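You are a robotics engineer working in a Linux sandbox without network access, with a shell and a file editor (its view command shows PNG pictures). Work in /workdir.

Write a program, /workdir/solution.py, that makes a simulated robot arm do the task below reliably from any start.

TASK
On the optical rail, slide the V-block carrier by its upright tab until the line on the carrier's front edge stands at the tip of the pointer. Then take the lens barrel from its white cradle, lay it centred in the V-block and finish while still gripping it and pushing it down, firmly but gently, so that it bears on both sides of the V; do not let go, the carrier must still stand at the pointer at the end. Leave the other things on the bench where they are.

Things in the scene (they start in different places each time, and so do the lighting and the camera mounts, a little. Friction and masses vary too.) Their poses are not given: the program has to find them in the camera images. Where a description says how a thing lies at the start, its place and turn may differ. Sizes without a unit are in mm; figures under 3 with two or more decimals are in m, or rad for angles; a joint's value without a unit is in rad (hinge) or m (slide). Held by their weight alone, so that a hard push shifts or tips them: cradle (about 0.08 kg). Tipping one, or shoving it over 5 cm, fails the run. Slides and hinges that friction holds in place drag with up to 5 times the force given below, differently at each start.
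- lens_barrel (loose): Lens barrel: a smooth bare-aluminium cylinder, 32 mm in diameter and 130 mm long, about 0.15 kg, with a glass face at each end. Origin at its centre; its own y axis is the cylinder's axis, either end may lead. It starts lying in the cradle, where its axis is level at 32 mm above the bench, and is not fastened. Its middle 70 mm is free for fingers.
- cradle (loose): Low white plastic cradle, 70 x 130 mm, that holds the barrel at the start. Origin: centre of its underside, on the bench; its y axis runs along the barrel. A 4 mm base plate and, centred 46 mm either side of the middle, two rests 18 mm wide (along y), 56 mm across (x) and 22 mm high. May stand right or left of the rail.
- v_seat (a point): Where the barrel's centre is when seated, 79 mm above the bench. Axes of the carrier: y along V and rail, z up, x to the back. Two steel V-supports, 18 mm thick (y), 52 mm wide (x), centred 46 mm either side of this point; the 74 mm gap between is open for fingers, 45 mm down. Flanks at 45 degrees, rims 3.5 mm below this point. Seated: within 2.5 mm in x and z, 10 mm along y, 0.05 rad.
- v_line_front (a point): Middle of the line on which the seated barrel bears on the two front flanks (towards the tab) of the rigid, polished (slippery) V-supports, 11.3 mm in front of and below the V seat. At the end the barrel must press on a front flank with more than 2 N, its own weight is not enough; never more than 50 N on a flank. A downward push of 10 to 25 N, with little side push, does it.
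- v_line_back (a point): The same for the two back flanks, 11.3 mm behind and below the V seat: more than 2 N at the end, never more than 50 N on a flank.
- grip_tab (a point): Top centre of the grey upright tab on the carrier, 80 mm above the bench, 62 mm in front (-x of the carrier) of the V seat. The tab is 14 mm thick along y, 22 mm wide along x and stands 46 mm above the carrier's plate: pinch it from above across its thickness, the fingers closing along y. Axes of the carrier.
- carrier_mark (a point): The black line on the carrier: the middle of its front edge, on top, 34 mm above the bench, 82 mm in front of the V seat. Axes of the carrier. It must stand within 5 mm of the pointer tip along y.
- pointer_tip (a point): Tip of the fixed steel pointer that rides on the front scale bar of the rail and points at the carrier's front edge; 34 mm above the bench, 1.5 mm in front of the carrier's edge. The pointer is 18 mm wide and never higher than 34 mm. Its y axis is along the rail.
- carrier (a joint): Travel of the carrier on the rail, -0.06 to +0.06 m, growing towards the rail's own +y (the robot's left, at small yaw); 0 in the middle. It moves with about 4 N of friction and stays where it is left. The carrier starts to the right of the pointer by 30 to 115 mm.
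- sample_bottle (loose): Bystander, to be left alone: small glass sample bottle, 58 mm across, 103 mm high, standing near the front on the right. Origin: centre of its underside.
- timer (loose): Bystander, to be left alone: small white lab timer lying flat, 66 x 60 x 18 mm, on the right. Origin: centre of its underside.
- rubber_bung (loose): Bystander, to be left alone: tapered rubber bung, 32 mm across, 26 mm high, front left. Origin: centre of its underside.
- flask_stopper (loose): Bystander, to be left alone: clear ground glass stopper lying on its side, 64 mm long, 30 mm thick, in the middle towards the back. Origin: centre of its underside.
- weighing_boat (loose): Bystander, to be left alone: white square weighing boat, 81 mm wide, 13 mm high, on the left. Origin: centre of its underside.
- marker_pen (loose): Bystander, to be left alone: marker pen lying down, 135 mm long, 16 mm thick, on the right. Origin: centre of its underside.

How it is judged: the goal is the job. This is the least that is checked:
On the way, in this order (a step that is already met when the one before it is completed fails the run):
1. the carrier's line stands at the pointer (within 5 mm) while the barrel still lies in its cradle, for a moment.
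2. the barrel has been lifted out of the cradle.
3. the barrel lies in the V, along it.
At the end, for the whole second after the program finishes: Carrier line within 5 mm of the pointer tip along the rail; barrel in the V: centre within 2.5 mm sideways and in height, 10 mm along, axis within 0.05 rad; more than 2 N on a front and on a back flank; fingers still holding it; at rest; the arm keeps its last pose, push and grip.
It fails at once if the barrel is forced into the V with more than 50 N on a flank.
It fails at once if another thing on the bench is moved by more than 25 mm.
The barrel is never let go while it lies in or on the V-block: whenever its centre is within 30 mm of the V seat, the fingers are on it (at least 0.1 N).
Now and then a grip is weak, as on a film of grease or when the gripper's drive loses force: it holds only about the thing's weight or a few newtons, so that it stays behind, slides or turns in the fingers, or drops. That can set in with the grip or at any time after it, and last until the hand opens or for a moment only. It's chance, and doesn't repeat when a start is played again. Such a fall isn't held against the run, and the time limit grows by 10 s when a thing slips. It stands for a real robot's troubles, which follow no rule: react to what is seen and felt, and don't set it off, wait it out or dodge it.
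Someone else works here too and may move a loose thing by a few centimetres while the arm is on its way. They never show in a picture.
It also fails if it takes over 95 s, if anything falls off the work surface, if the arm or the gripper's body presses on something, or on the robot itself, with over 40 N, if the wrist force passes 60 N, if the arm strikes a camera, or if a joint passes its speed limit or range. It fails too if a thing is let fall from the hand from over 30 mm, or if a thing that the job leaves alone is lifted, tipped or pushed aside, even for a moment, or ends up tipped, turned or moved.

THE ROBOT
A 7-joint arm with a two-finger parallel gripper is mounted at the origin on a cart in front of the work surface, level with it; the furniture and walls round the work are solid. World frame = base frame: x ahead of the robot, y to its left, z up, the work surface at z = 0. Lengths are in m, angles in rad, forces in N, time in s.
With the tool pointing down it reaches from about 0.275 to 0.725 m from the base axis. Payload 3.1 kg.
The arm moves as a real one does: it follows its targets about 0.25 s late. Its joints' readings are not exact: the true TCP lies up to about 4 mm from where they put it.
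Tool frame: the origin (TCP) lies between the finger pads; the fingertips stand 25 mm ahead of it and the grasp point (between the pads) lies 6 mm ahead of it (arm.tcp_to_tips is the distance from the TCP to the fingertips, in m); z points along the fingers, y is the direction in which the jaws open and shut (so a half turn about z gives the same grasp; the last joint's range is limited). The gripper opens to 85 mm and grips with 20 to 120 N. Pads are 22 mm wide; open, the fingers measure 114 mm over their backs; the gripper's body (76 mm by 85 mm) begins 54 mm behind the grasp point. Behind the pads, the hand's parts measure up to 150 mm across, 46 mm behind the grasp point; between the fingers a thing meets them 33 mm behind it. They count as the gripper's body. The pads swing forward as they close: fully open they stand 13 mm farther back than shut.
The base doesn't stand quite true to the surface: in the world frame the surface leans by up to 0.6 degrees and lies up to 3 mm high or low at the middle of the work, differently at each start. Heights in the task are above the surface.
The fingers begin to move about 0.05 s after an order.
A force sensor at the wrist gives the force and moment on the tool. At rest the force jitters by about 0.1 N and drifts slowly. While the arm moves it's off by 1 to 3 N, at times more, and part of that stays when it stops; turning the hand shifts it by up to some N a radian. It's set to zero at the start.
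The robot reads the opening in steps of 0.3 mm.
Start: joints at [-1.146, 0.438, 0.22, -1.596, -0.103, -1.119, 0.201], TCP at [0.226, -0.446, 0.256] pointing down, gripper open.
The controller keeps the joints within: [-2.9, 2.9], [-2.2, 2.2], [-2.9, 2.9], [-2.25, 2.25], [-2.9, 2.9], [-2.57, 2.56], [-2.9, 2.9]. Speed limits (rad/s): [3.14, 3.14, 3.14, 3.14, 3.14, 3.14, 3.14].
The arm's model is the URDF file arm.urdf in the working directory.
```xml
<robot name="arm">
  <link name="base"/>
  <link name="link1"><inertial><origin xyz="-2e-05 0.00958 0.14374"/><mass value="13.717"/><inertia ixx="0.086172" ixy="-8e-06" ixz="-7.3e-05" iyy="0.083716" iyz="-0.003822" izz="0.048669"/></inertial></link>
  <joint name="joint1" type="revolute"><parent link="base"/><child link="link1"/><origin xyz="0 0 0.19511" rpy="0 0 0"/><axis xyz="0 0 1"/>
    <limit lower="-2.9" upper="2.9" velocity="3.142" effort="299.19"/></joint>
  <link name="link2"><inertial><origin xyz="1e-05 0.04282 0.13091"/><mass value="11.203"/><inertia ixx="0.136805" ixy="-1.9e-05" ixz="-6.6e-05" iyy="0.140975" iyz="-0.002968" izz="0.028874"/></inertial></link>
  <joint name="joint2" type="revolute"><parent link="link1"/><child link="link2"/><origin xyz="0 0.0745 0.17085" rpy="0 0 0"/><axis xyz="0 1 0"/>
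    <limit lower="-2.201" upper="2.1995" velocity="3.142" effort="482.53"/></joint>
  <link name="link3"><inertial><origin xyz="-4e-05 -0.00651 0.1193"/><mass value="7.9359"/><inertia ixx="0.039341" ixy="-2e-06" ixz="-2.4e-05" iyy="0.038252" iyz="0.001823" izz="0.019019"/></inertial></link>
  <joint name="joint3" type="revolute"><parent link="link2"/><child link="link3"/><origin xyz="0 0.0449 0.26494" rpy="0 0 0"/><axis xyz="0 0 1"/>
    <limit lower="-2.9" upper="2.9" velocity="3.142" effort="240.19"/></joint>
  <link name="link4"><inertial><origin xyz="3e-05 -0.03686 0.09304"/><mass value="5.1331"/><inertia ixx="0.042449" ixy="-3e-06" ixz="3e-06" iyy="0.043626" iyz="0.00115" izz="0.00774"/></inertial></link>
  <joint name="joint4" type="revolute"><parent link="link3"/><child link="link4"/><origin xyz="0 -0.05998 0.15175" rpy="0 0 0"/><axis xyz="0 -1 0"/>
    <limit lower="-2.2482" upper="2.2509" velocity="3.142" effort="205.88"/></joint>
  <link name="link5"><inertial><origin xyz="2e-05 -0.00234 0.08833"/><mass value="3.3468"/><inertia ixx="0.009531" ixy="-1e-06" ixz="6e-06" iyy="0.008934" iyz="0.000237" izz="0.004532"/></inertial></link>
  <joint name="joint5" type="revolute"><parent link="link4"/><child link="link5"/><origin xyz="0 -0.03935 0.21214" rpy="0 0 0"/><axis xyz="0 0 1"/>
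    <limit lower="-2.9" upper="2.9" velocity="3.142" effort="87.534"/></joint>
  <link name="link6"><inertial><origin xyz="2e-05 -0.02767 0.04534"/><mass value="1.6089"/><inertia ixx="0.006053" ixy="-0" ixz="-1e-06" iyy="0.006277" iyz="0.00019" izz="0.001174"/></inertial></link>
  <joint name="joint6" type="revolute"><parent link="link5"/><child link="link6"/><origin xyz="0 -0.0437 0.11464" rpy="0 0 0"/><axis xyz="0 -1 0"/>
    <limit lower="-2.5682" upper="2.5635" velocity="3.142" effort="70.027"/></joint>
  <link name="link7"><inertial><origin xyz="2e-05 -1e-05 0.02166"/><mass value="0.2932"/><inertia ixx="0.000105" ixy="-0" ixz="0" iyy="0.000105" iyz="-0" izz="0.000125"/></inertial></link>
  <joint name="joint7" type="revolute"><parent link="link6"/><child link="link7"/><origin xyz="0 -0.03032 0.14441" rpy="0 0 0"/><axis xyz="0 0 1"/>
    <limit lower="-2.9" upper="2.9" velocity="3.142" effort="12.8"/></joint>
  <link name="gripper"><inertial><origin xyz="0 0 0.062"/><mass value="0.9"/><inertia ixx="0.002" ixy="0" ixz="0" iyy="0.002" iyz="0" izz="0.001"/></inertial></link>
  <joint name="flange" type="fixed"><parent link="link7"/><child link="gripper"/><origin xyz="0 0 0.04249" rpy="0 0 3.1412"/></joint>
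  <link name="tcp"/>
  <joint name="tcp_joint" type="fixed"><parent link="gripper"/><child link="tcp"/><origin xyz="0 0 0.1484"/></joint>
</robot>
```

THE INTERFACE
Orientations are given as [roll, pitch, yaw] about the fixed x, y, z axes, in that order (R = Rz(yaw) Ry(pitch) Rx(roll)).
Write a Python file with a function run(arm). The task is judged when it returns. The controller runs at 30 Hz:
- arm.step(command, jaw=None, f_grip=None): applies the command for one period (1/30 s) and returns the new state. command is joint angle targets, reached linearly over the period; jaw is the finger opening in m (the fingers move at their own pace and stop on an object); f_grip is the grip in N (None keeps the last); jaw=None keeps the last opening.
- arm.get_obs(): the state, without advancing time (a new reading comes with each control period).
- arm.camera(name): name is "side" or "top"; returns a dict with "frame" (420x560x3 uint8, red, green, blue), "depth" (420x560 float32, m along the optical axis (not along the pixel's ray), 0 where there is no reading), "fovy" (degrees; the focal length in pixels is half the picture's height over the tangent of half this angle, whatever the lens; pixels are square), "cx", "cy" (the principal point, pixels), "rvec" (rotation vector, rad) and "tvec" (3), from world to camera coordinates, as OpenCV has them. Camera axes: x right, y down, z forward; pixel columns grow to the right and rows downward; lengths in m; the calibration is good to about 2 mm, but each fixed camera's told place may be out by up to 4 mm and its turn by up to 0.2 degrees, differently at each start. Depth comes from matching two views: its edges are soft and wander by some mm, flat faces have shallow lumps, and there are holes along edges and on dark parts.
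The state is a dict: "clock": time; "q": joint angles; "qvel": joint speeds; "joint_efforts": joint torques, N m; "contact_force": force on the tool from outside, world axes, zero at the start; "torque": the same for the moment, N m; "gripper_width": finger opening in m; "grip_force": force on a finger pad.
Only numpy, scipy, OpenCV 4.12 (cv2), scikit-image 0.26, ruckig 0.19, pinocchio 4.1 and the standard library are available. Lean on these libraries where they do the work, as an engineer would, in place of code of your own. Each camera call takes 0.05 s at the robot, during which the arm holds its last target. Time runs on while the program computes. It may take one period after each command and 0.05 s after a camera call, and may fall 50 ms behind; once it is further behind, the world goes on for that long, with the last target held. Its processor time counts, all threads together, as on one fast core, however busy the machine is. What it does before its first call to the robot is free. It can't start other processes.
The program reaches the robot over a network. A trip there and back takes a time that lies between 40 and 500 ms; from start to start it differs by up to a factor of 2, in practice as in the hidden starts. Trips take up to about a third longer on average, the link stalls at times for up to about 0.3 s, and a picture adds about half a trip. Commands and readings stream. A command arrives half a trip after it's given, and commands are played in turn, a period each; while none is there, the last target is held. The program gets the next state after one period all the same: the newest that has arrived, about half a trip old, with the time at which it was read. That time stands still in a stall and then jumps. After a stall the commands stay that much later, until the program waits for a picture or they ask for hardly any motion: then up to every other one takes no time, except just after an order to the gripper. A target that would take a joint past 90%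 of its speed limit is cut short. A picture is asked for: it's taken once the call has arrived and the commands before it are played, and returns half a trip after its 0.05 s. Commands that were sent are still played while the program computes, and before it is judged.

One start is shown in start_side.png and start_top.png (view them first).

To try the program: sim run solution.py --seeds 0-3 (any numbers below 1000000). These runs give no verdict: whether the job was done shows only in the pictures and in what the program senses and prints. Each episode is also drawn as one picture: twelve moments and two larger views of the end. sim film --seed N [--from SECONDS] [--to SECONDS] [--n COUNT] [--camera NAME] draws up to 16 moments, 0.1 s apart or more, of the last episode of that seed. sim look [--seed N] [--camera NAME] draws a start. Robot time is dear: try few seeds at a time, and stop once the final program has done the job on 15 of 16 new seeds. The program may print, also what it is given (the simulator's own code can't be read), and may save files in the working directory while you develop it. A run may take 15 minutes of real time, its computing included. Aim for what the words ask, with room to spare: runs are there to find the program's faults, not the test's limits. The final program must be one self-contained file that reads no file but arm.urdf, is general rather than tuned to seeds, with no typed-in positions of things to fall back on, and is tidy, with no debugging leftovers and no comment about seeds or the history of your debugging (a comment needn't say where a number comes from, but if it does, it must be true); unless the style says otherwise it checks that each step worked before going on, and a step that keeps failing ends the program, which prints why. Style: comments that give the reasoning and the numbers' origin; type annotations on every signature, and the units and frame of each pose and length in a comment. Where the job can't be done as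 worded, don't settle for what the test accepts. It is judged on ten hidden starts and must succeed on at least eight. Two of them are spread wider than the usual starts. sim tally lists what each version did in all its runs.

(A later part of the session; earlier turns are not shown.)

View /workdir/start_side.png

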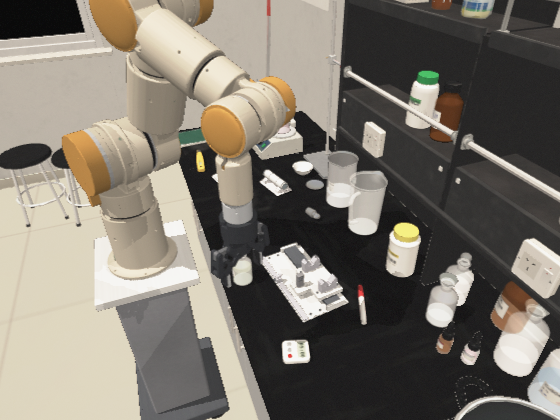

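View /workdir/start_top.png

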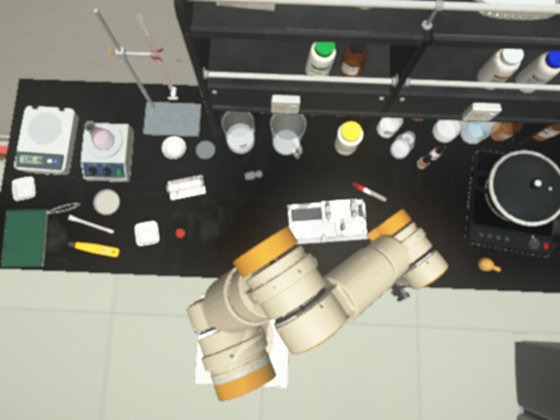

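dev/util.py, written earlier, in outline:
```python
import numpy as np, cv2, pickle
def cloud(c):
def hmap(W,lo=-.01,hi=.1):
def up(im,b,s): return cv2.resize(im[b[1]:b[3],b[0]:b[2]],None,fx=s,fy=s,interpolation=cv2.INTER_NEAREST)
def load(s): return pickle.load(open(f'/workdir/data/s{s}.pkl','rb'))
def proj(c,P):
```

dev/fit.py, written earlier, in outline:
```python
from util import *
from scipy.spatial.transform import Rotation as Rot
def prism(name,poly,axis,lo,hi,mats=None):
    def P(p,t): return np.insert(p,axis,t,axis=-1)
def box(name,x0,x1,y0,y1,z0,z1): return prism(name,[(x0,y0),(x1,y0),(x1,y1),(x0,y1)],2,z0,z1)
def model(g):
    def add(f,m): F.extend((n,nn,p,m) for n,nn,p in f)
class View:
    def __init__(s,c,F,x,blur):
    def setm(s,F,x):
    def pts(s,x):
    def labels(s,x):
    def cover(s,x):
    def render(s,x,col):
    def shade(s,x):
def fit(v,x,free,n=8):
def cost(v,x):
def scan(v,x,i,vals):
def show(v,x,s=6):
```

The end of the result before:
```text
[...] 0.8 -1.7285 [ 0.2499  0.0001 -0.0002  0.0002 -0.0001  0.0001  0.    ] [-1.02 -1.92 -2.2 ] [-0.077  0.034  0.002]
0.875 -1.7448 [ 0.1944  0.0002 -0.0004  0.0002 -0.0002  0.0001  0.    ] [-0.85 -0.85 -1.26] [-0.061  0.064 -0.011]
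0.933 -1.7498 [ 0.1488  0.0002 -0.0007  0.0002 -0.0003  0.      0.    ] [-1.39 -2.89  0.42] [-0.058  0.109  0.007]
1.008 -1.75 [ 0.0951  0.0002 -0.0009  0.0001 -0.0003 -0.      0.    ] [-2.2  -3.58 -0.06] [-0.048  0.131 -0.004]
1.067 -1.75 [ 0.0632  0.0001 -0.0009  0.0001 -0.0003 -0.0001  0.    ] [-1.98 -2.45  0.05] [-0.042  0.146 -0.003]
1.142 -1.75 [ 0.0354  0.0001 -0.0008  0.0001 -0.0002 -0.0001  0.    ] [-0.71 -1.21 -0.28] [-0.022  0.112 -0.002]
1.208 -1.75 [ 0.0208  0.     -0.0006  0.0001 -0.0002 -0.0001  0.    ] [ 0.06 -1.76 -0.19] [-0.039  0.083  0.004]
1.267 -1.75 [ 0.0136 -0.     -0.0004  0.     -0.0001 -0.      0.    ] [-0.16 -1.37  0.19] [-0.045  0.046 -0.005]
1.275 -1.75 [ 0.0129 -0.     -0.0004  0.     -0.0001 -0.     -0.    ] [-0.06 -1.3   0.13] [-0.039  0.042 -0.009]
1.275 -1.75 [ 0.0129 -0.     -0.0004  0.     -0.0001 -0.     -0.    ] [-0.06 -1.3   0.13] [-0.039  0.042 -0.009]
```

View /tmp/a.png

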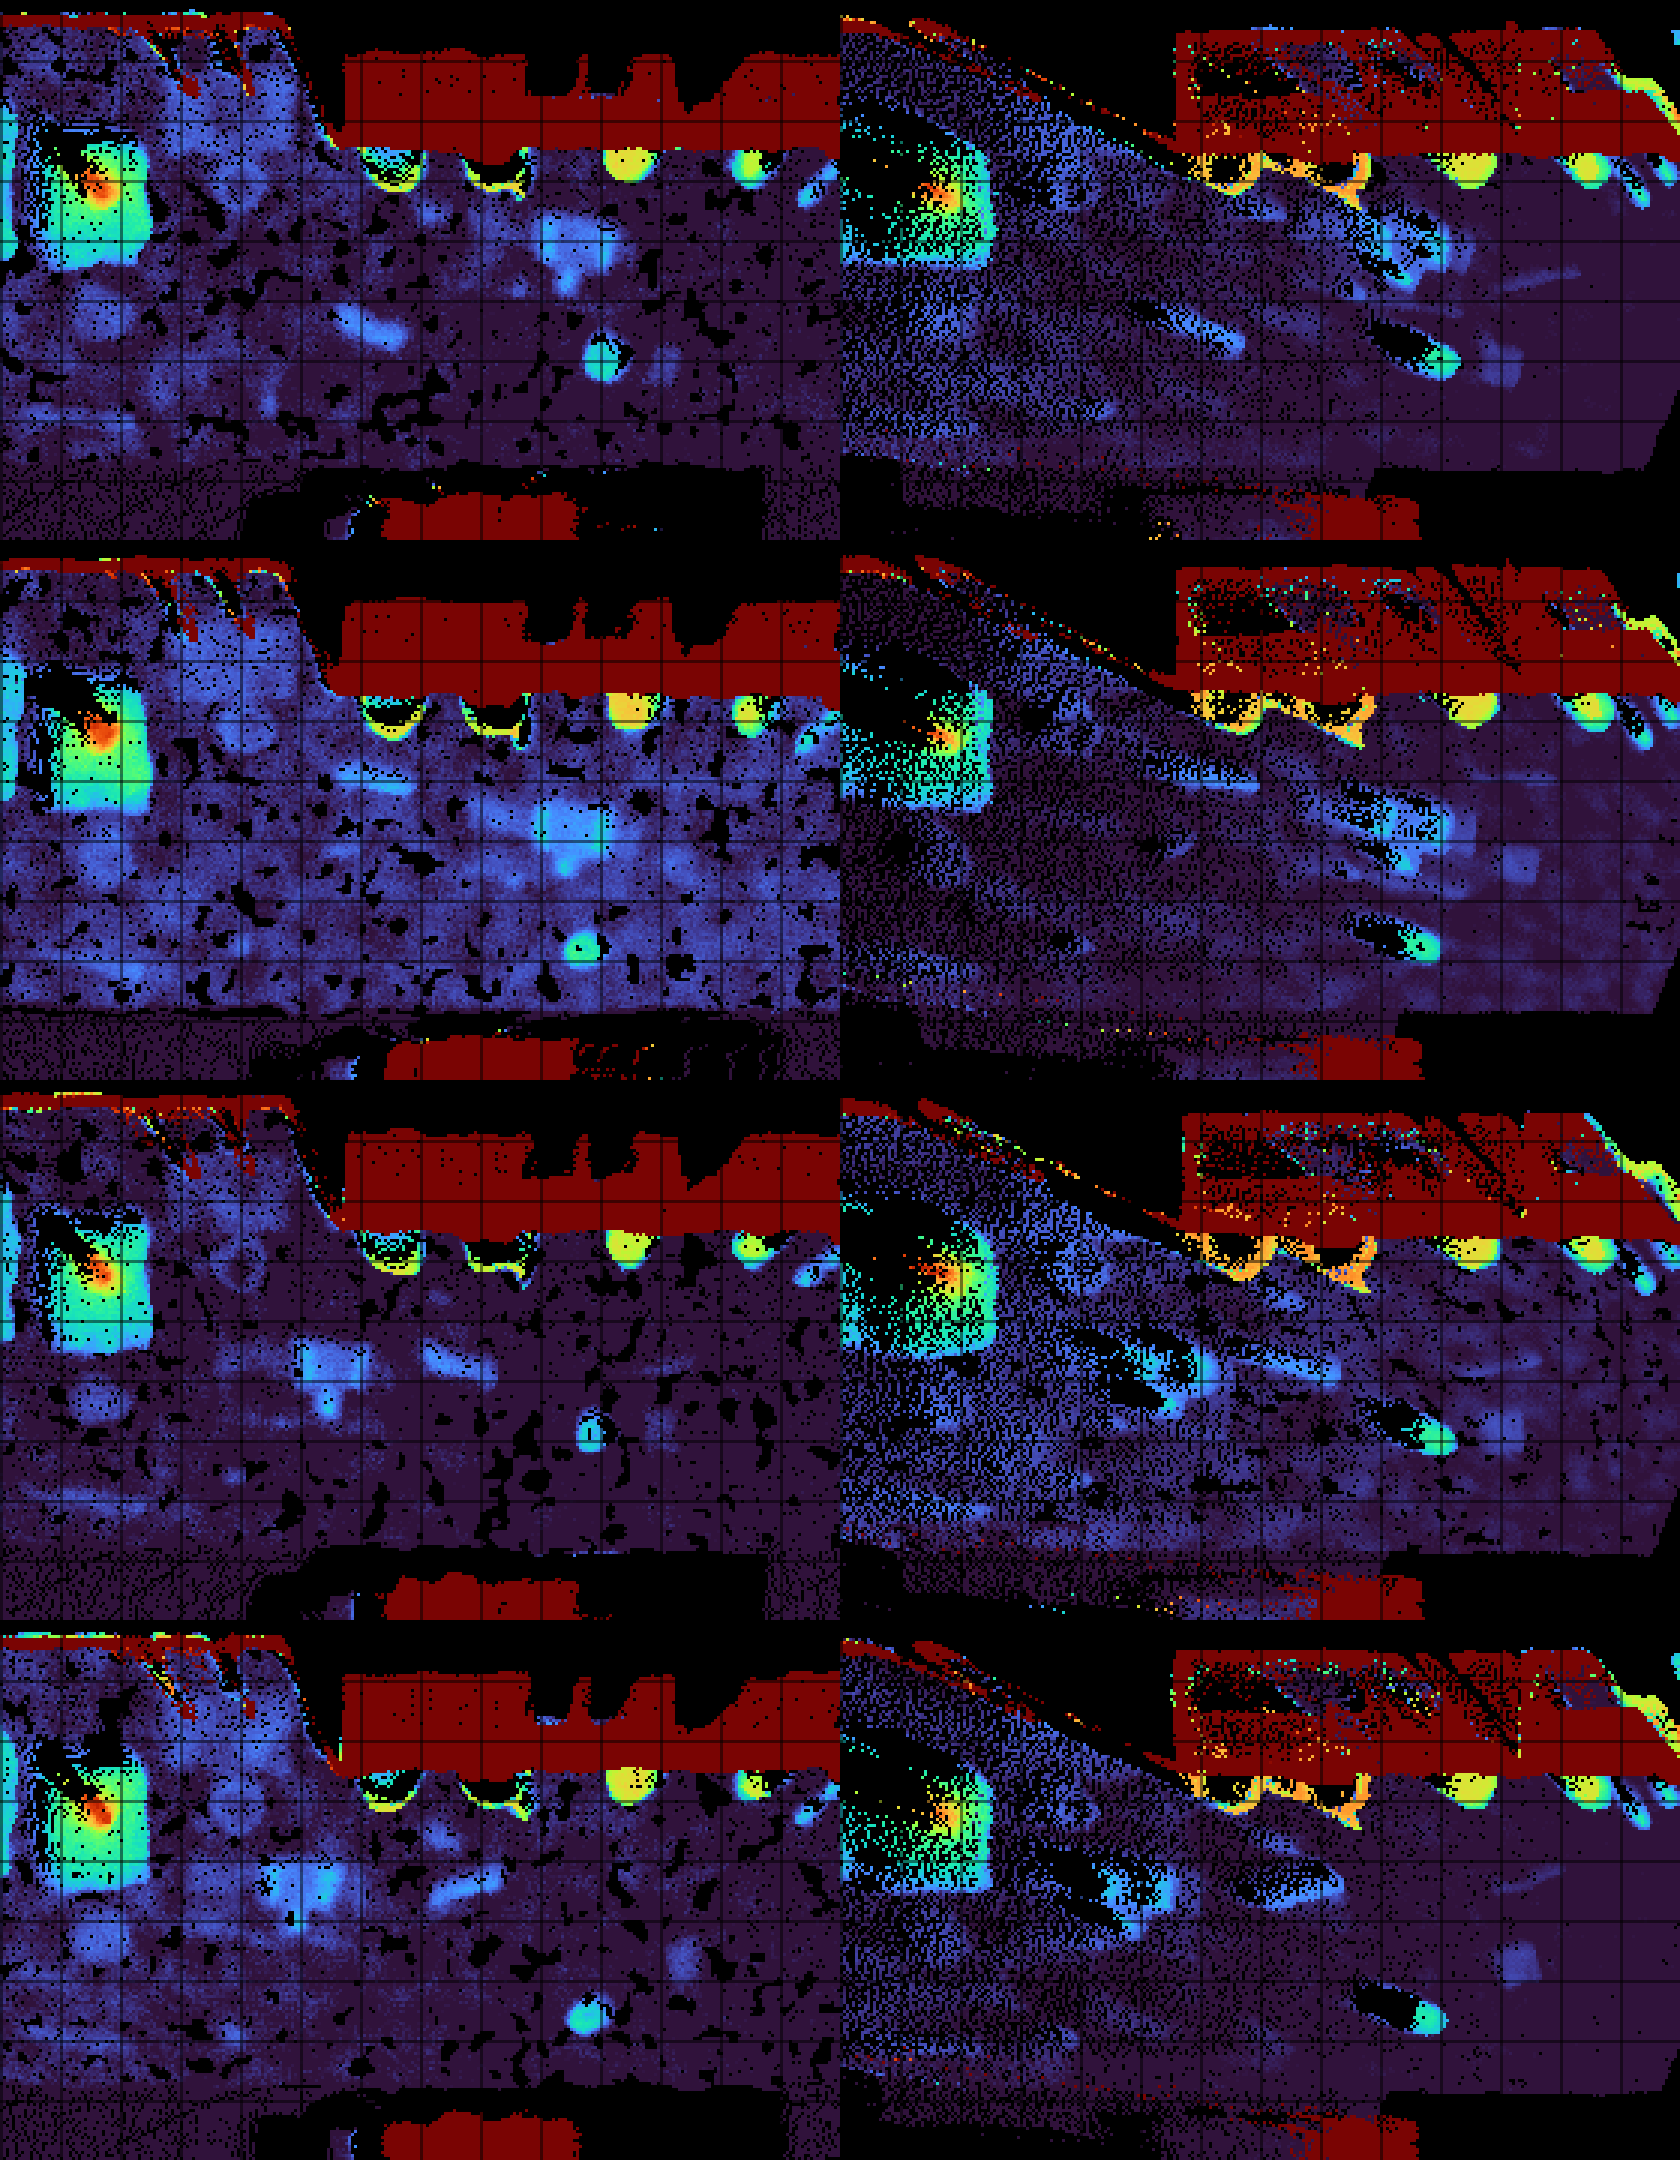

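```bash
cd /workdir/dev; cat > p1_vision.py <<'E'
"""Slide the V-block carrier to the pointer, then seat the lens barrel in the V and hold it down.

The cameras resolve only 3 to 5 mm a pixel and are told their places to some mm, so they are used to
get close and to check; the last millimetres are found by touch:
  1. Fit a solid model of the rail, and one of the barrel in its cradle, to both colour pictures.
  2. Pinch the fixed pointer to learn where it is by the arm's own reckoning.
  3. Pinch the tab and slide it to that place; the arm's position error is the same at both and cancels.
  4. Look at the barrel again from just above it, pick it up and carry it over the V.
  5. Lower it under force control, and check by touch and by eye that it is seated and centred.

Units are m, rad, N and s. Frames:
  world:  the arm's base; x ahead, y left, z up.
  rail:   origin on the bench below the V seat at mid travel; x to the back, y along the rail, z up.
  barrel: origin at its centre, y along its axis.
  tool:   origin at the TCP; z along the fingers, y across the jaws.
A "pose" is a 4 x 4 matrix that takes points of its frame (m) to the world.
"""
from __future__ import annotations

from collections import deque
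from dataclasses import dataclass
from typing import Any, Callable, Sequence

import cv2
import numpy as np
import pinocchio as pin
from scipy.spatial.transform import Rotation

Array = np.ndarray
X, Y, Z = np.eye(3)

# Sizes from the task description, m; x in the rail frame, heights above the bench.
BARREL_RADIUS = 0.016
BARREL_LENGTH = 0.130
CRADLED_HEIGHT = 0.032
SEAT_HEIGHT = 0.079
TAB_X, TAB_TOP, TAB_THICKNESS = -0.062, 0.080, 0.014
POINTER_WIDTH = 0.018
TRAVEL = 0.060

# The part of the bench that is searched, world x and y in m: from its front edge to the shelf, and
# sideways as far as the arm reaches.
AREA_X, AREA_Y = (0.22, 0.74), (-0.68, 0.68)


class Failure(Exception):
    """A step that cannot be completed; the message says why."""


def pose(position: Sequence[float] = (0, 0, 0), yaw: float = 0.0, roll: float = 0.0, pitch: float = 0.0) -> Array:
    """Pose from a position (m) and turns (rad) about the fixed x, y and z axes of the parent frame."""
    matrix = np.eye(4)
    matrix[:3, :3] = pin.rpy.rpyToMatrix(float(roll), float(pitch), float(yaw))
    matrix[:3, 3] = position
    return matrix


def apply(frame: Array, points: Array | Sequence[float]) -> Array:
    """Points (m) of a frame, expressed in its parent."""
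    return np.asarray(points) @ frame[:3, :3].T + frame[:3, 3]


def shifted(frame: Array, offset: Array) -> Array:
    """A pose moved by an offset in world axes, m."""
    return pose(offset) @ frame


# ---------------------------------------------------------------------------------------------------
# Solid models
# ---------------------------------------------------------------------------------------------------

@dataclass
class Solid:
    """A polyhedron in its own frame."""
    corners: Array       # (n, 3), m
    faces: list[Array]   # corner indices of each face
    normals: Array       # outward, one for each face
    anchors: Array       # a point of each face, m


Scene = list[tuple[Solid, Array]]  # solids with their poses, in drawing order: far ones first


def prism(outline: Array | Sequence[tuple[float, float]], axis: int, low: float, high: float) -> Solid:
    """An anticlockwise outline in the other two axes, extruded along `axis`; lengths in mm."""
    ring = np.array(outline, float) / 1000
    n = len(ring)
    corners = np.vstack([np.insert(ring, axis, end / 1000, axis=1) for end in (low, high)])
    edges = np.roll(ring, -1, axis=0) - ring
    sides = np.insert(edges[:, ::-1] * [1, -1], axis, 0, axis=1)
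    faces = [np.array([i, (i + 1) % n, (i + 1) % n + n, i + n]) for i in range(n)] + [np.arange(n), np.arange(n) + n]
    normals = np.vstack([sides, -np.eye(3)[axis], np.eye(3)[axis]])
    return Solid(corners, faces, normals, corners[[face[0] for face in faces]])


def box(x0: float, x1: float, y0: float, y1: float, z0: float, z1: float) -> Solid:
    """An upright box from its bounds in mm."""
    return prism([(x0, y0), (x1, y0), (x1, y1), (x0, y1)], 2, z0, z1)


# Rail frame, mm. What the task does not give was measured by fitting this model to camera pictures.
# Both cameras look from above, the side camera from -y as well, which sets the drawing order.
V_OUTLINE = [(26, 34), (26, 68.6), (19.1, 75.5), (0, 56.4), (-19.1, 75.5), (-26, 68.6), (-26, 34)]
RAIL_BED = [box(-104, 43, -142, 142, 0, 4.5),      # base plate
            box(-28, 28, 132.5, 142, 4.5, 21.5),   # far end stop
            box(-20, 20, -132.5, 132.5, 4.5, 16.5),  # dark rail
            box(-104, -89, -142, 142, 4.5, 12)]    # scale bar
NEAR_STOP = box(-28, 28, -142, -132.5, 4.5, 21.5)
CARRIER_PLATE = [box(-40.5, 40.5, -65.5, 65.5, 13, 34), box(-82, -40.5, -22.5, 22.5, 6, 34)]
CARRIER_TOP = [prism(V_OUTLINE, 1, 37, 55), box(-73, -51, -7, 7, 34, 80), prism(V_OUTLINE, 1, -55, -37)]
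POINTER = [box(-107, -91, -9, 9, 12, 28.5),
           prism([(-107, -5), (-91, -5), (-83.5, 0), (-91, 5), (-107, 5)], 2, 28.5, 34)]

# Barrel frame, mm; twelve facets stand in for the cylinder and its shading.
FACET_ANGLES = (np.arange(12) + 0.5) * np.pi / 6
BARREL = prism(16.3 * np.c_[np.cos(FACET_ANGLES), np.sin(FACET_ANGLES)], 1, -65, 65)
CRADLE = [box(-35, 35, -65, 65, -32, -28), box(-28, 28, 37, 55, -28, -10), box(-28, 28, -55, -37, -28, -10)]


def rail_frame(rail: Array) -> Array:
    """Pose of the rail from (world x m, world y m, yaw rad, carrier y m, pointer y m, lean rad about x)."""
    return pose((rail[0], rail[1], 0), rail[2], rail[5])


def rail_scene(rail: Array) -> Scene:
    """The rail with its carrier and pointer; parameters as for rail_frame."""
    base = rail_frame(rail)
    carrier, pointer = base @ pose(rail[3] * Y), base @ pose(rail[4] * Y)
    groups = ((RAIL_BED, base), (CARRIER_PLATE, carrier), ([NEAR_STOP], base), (POINTER, pointer),
              (CARRIER_TOP, carrier))
    return [(solid, frame) for solids, frame in groups for solid in solids]


def cradled_scene(barrel: Array) -> Scene:
    """The barrel in its cradle, from (world x m, world y m, yaw rad, the cradle's shift along it m)."""
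    frame = pose((barrel[0], barrel[1], CRADLED_HEIGHT), barrel[2])
    return [(solid, frame @ pose(barrel[3] * Y)) for solid in CRADLE] + [(BARREL, frame)]


# ---------------------------------------------------------------------------------------------------
# Pictures
# ---------------------------------------------------------------------------------------------------

CELL = 0.004  # m, side of a cell of the plan views: about a pixel of the top camera
GRID = np.stack(np.meshgrid(np.arange(*AREA_X, CELL), np.arange(*AREA_Y, CELL), indexing="ij"), axis=-1)


class Picture:
    """One camera shot, with its depth turned into world points."""

    def __init__(self, name: str, shot: dict[str, Any]) -> None:
        self.grey = shot["frame"].mean(axis=2).astype(np.float32)
        self.blur = 0.8 if name == "top" else 0.45  # px; the top camera is the softer one
        self.focal = self.grey.shape[0] / 2 / np.tan(np.radians(shot["fovy"]) / 2)  # px
        self.principal = np.array([shot["cx"], shot["cy"]])  # px
        self.rotation = cv2.Rodrigues(np.asarray(shot["rvec"], float))[0]  # world to camera
        self.eye = -self.rotation.T @ np.asarray(shot["tvec"], float)  # world, m
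        self.points = self._levelled_points(shot["depth"])  # world, m; NaN in holes

    def _levelled_points(self, depth: Array) -> Array:
        """World points (m), slid along their rays so that the bench is at z = 0; raw, it is up to 15 mm off."""
        pixels = np.stack(np.meshgrid(np.arange(depth.shape[1]), np.arange(depth.shape[0])), axis=-1)
        rays = np.dstack([(pixels - self.principal) / self.focal, np.ones(depth.shape)]) @ self.rotation
        spans = rays * np.where(depth > 0, depth, np.nan)[..., None]
        points = self.eye + spans
        x, y, z = np.moveaxis(points, -1, 0)
        bench = points[(x > AREA_X[0]) & (x < AREA_X[1]) & (np.abs(y) < 0.5) & (np.abs(z) < 0.04)][::5]
        terms = np.c_[bench[:, :2], np.ones(len(bench))]
        plane = np.array([0, 0, np.median(bench[:, 2])])
        for band in (0.012, 0.008, 0.008):  # m
            near = np.abs(bench[:, 2] - terms @ plane) < band
            plane = np.linalg.lstsq(terms[near], bench[near, 2], rcond=None)[0]
        level = points[..., :2] @ plane[:2] + plane[2]
        return self.eye + spans * (self.eye[2] / (self.eye[2] - level))[..., None]

    def project(self, points: Array) -> Array:
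        """Pixel (column, row) of world points, m."""
        local = (points - self.eye) @ self.rotation.T
        return local[..., :2] / local[..., 2:] * self.focal + self.principal

    def plan(self, image: Array, height: float) -> Array:
        """An image of this camera, resampled on GRID at a height (m) above the bench."""
        pixels = self.project(np.insert(GRID, 2, height, axis=-1)).astype(np.float32)
        return cv2.remap(image.astype(np.float32), pixels, None, cv2.INTER_LINEAR)

    def bright(self) -> Array:
        """0 on the dark bench (grey levels up to about 70), 1 on metal and white plastic."""
        return np.clip((self.grey - 80) / 50, 0, 1)


def find_rectangle(plan: Array, size: tuple[float, float], yaws: Array, allowed: Array) -> tuple[float, Array]:
    """Where in a plan view a rectangle of `size` (its x, y in m) stands out most from a band round it.

    Returns the contrast (1 is perfect) and (world x m, world y m, yaw rad).
    """
    band = 0.020  # m
    half = np.array(size) / 2
    reach = int(np.ceil(np.hypot(*(half + band)) / CELL))
    offsets = np.moveaxis(np.mgrid[-reach:reach + 1, -reach:reach + 1], 0, -1) * CELL
    best = (-np.inf, np.zeros(3))
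    for yaw in yaws:
        outside = (np.abs(offsets @ pose(yaw=yaw)[:2, :2]) - half).max(axis=-1)
        core, ring = outside <= 0, (outside > CELL) & (outside < band)
        kernel = (core / core.sum() - ring / ring.sum()).astype(np.float32)
        contrast = np.where(allowed, cv2.filter2D(plan, -1, kernel, borderType=cv2.BORDER_CONSTANT), -np.inf)
        cell = np.unravel_index(np.argmax(contrast), contrast.shape)
        if contrast[cell] > best[0]:
            best = (float(contrast[cell]), np.append(GRID[cell], yaw))
    return best


class ModelFit:
    """Fits a scene's parameters to a picture by drawing it and comparing grey levels.

    Each face gets the grey that suits it best, so the lighting need not be known, and a Cauchy loss
    discounts shadows and neighbours. Using whole faces places things to a fraction of a pixel.
    """
    FINE = 5        # sub-pixels drawn along a pixel's side
    OUTLIER = 30.0  # grey levels, scale of the Cauchy loss

    def __init__(self, picture: Picture, scene: Callable[[Array], Scene], start: Array, hidden: Scene = ()) -> None:
        """`hidden` are solids in front of the scene, whose pixels are left out."""
        self.picture, self.scene = picture, scene
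        pixels = np.vstack([picture.project(apply(frame, solid.corners)) for solid, frame in scene(start)])
        self.low = np.maximum(pixels.min(axis=0).astype(int) - 8, 0)
        high = pixels.max(axis=0).astype(int) + 9
        self.grey = picture.grey[self.low[1]:high[1], self.low[0]:high[0]]
        rows, columns = self.grey.shape
        self.pixel_of = (np.arange(rows * self.FINE) // self.FINE * columns)[:, None] \
            + np.arange(columns * self.FINE) // self.FINE
        self.open = self._shrink((self._labels(hidden) > 0).astype(np.float32)) < 0.05

    def _labels(self, scene: Scene) -> Array:
        """The number of the face seen at each sub-pixel; 0 for the background."""
        labels = np.zeros(self.pixel_of.shape, np.uint8)
        first = 1
        for solid, frame in scene:
            pixels = self.picture.project(apply(frame, solid.corners))
            fixed_point = np.round((((pixels - self.low) + 0.5) * self.FINE - 0.5) * 16).astype(np.int32)
            eye = (self.picture.eye - frame[:3, 3]) @ frame[:3, :3]
            for face in np.flatnonzero(((eye - solid.anchors) * solid.normals).sum(axis=1) > 0):
                cv2.fillPoly(labels, [fixed_point[solid.faces[face]]], int(first + face), shift=4)
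            first += len(solid.faces)
        return labels

    def _shrink(self, fine: Array) -> Array:
        """A sub-pixel image as the camera would see it, flattened."""
        image = cv2.resize(fine, self.grey.shape[::-1], interpolation=cv2.INTER_AREA)
        return cv2.GaussianBlur(image, (0, 0), self.picture.blur).ravel()

    def _shade(self, params: Array) -> tuple[Array, Array, Array, Array]:
        """Each face's share of each pixel, the greys by face number, the residuals, and the pixels that count."""
        labels = self._labels(self.scene(params))
        seen = np.union1d([0], np.flatnonzero(np.bincount(labels.ravel())))
        column = np.searchsorted(seen, np.arange(256))[labels]
        counts = np.bincount((self.pixel_of * len(seen) + column).ravel(), minlength=self.grey.size * len(seen))
        shares = counts.reshape(*self.grey.shape, -1).astype(np.float32) / self.FINE ** 2
        shares = cv2.GaussianBlur(shares, (0, 0), self.picture.blur).reshape(self.grey.size, -1)
        on_model = (shares[:, 0] < 0.9).reshape(self.grey.shape).astype(np.uint8)
        used = cv2.dilate(on_model, np.ones((5, 5))).ravel() * self.open
        weights, ridge, mid_grey = used.astype(np.float32), 0.05, 150.0
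        for _ in range(3):
            weighted = shares.T * weights
            greys = np.linalg.solve(weighted @ shares + ridge * np.eye(len(seen)),
                                    weighted @ self.grey.ravel() + ridge * mid_grey).clip(0, 270).astype(np.float32)
            residuals = self.grey.ravel() - shares @ greys
            weights = used / (1 + (residuals / self.OUTLIER) ** 2)
        table = np.full(256, mid_grey, np.float32)
        table[seen] = greys
        return shares, table, residuals, used

    def scan(self, params: Array, index: int, values: Array) -> Array:
        """The parameters, with one of them set to whichever of `values` fits best."""
        trials = np.tile(params, (len(values), 1))
        trials[:, index] = values
        shaded = [self._shade(trial)[2:] for trial in trials]
        common = np.any([used for _, used in shaded], axis=0)
        return trials[np.argmin([np.log1p((residuals[common] / self.OUTLIER) ** 2).sum() for residuals, _ in shaded])]

    def refine(self, params: Array, steps: Sequence[float], rounds: int) -> Array:
        """Gauss-Newton. `steps` are the parameters' difference steps, about a third of a pixel; 0 holds one."""
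        params = np.array(params, float)
        moves = np.diag(steps)[np.flatnonzero(steps)]
        for _ in range(rounds):
            shares, table, residuals, used = self._shade(params)
            slopes = [self._shrink(cv2.LUT(self._labels(self.scene(params + move)), table)
                                   - cv2.LUT(self._labels(self.scene(params - move)), table)) / 2 for move in moves]
            jacobian = np.column_stack([*slopes, shares])
            weighted = jacobian.T * (used / (1 + (residuals / self.OUTLIER) ** 2))
            damping = np.diag([300.0] * len(moves) + [0.05] * shares.shape[1])
            update = np.linalg.solve(weighted @ jacobian + damping, weighted @ residuals)[:len(moves)]
            params += update.clip(-3, 3) @ moves
            if np.abs(update).max() < 0.06:
                break
        return params


def locate_rail(top: Picture, side: Picture) -> tuple[Array, Array]:
    """The rail's parameters (see rail_frame) as the top camera has them, and as the side camera has them."""
    bed = RAIL_BED[0].corners
    everywhere = np.ones(GRID.shape[:2], bool)
    contrast, (x, y, yaw) = find_rectangle(top.plan(top.bright(), 0.01), tuple(np.ptp(bed, axis=0)[:2]),
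                                           np.arange(-0.7, 0.71, 0.05), everywhere)
    if contrast < 0.55:
        raise Failure("the rail is not to be seen")
    origin = apply(pose((x, y, 0), yaw), -bed.mean(axis=0))
    rail = np.array([origin[0], origin[1], yaw, 0, 0, 0])
    fit = ModelFit(top, rail_scene, rail)
    rail = fit.scan(rail, 3, np.arange(-TRAVEL, TRAVEL, 0.006))
    from_top = fit.refine(rail, (0.001, 0.001, 0.008, 0.0012, 0, 0), 12)

    # The pointer is white on white from above; only the side camera sees its shaded flank.
    fit = ModelFit(side, rail_scene, from_top)
    rail = fit.refine(from_top, (0.001, 0.0015, 0.008, 0, 0, 0), 12)
    rail = fit.scan(rail, 4, np.arange(rail[3] + 0.015, TRAVEL + 0.012, 0.003))
    from_side = fit.refine(rail, (0.001, 0.0015, 0.008, 0.0015, 0.0015, 0), 6)
    from_top[4] = from_side[4]
    return from_top, from_side


def barrel_evidence(picture: Picture) -> Array:
    """Plan view: 1 where something bright lies at a barrel's height (the pen, 16 mm, is too low)."""
    height = np.nan_to_num(picture.points[..., 2], nan=0.02)
    raised = np.clip((height - 0.012) / 0.012, 0, 1) * (height < 0.065)
    return picture.plan(raised * picture.bright(), CRADLED_HEIGHT)
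E
cat > t1.py <<'E'
from p1_vision import *
from util import load
from fit import tile
import time
np.set_printoptions(precision=1,suppress=True,linewidth=160)
def show(f,x,s=6):
    A,t,r,m=f._shade(x);I=f.grey
    im=np.hstack([I,I-r.reshape(I.shape),128+(r*m).reshape(I.shape)])
    return cv2.resize(np.clip(im,0,255).astype(np.uint8),None,fx=s,fy=s,interpolation=cv2.INTER_NEAREST)
if __name__=='__main__':
  T=[]
  for s in range(8):
    d=load(s);t0=time.process_time();top,side=Picture('top',d['top'][0]),Picture('side',d['side'][0]);t1=time.process_time()
    a,b=locate_rail(top,side);t2=time.process_time()
    print(s,a*1000,b*1000,round(t1-t0,2),round(t2-t1,2))
    al=np.ones(GRID.shape[:2],bool);yaws=np.arange(-np.pi/2,np.pi/2,.1)
    et,es=barrel_evidence(top),barrel_evidence(side)
    c,p=find_rectangle((et+es)/2,(.032,.13),yaws,al)
    far=np.linalg.norm(GRID-p[:2],axis=-1)>.07
    c2,p2=find_rectangle((et+es)/2,(.032,.13),yaws,far);cs,ps=find_rectangle(es,(.032,.13),yaws,~far)
    print('  ',round(c,2),p*1000,round(c2,2),p2*1000,round(cs,2),ps*1000)
    for pic,st in((top,p),(side,ps)):
        x=np.append(st,0);f=ModelFit(pic,cradled_scene,x);x=f.refine(x,(.001,.001,.02,0),12);x=f.refine(x,(.001,.001,.02,.001),6);print('      ',x*1000);T.append(show(f,x,5))
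    print('   ',time.process_time()-t2)
  cv2.imwrite('/tmp/a.png',tile(T,2))
E
OMP_NUM_THREADS=1 python t1.py
```

View /tmp/a.png

```text
0 [ 510.4 -281.3 -197.5  -44.1   43.9    0. ] [ 503.5 -279.4 -197.5  -45.    43.9    0. ] 0.06 0.54
   0.71 [452.  288.  529.2] 0.5 [ 520.  -328.  -270.8] 0.61 [448.  284.  529.2]
       [457.8 290.  611.2  -2.5]
       [453.7 295.7 608.5  -1.2]
    0.319890236
1 [462.1 219.6 176.6 -46.4  42.3   0. ] [465.9 207.7 174.3 -47.   42.3   0. ] 0.04 0.47
   0.83 [456.  -84.  129.2] 0.45 [496.  176.  129.2] 0.84 [456.  -92.  129.2]
       [455.3 -82.3 183.    3.1]
       [458.1 -93.2 176.    0.9]
    0.3032773409999998
2 [ 599.  -216.3 -166.5  -40.4   22.     0. ] [ 595.5 -211.9 -166.9  -41.6   22.     0. ] 0.03 0.45
   0.8 [ 448.    84.  -370.8] 0.53 [ 564.  -276.   929.2] 0.81 [ 448.    88.  -370.8]
       [ 454.3   86.4 -350.     0.5]
       [ 450.    92.6 -340.7   -3.2]
    0.30593522800000006
3 [571.6 127.6  34.1 -39.6  20.    0. ] [570.6 123.2  29.1 -40.1  20.    0. ] 0.03 0.41
   0.85 [ 500.  -204.  -570.8] 0.46 [  548.     80.  -1570.8] 0.89 [ 504.  -196.  -570.8]
       [ 499.9 -207.9 -584.8   -1.8]
       [ 497.3 -209.2 -583.1    1.6]
    0.31190342999999965
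4 [ 523.6 -221.  -172.1  -31.8   49.6    0. ] [ 526.7 -220.6 -168.6  -31.9   49.6    0. ] 0.03 0.38
   0.85 [ 600.    76.  -170.8] 0.53 [ 540.  -264.  -170.8] 0.87 [ 604.    88.  -170.8]
       [ 598.8   70.9 -141.9   -3.1]
       [ 600.1   69.9 -135.3    0.7]
    0.3040591430000008
5 [523.  192.2 -87.4 -44.2  35.    0. ] [522.3 199.8 -89.9 -46.2  35.    0. ] 0.03 0.43
   0.8 [ 524.   -64.  -270.8] 0.53 [ 540.   144.  -170.8] 0.81 [ 528.   -44.  -270.8]
       [ 525.9  -61.4 -290.1   -3.4]
       [ 525.   -57.4 -283.2   -1.5]
    0.2969059380000001
6 [ 533.3 -214.5  -47.2  -53.4    3.     0. ] [ 534.9 -208.2  -53.2  -53.1    3.     0. ] 0.03 0.47
   0.79 [504.  260.  -70.8] 0.52 [ 508.  -292.  1029.2] 0.8 [504.  280.  -70.8]
       [500.1 258.5 -40.6  -1.5]
       [503.6 267.4 -44.6   0.3]
    0.30231649600000043
7 [ 562.3  239.8 -109.4  -36.3   14.6    0. ] [ 555.8  244.5 -110.8  -37.    14.6    0. ] 0.03 0.4
   0.77 [552.  -76.  329.2] 0.52 [576.  196.  -70.8] 0.79 [544.  -64.  229.2]
       [552.8 -74.8 302.9   0.8]
       [546.6 -72.2 299.1   1.5]
    0.3114862289999998
```

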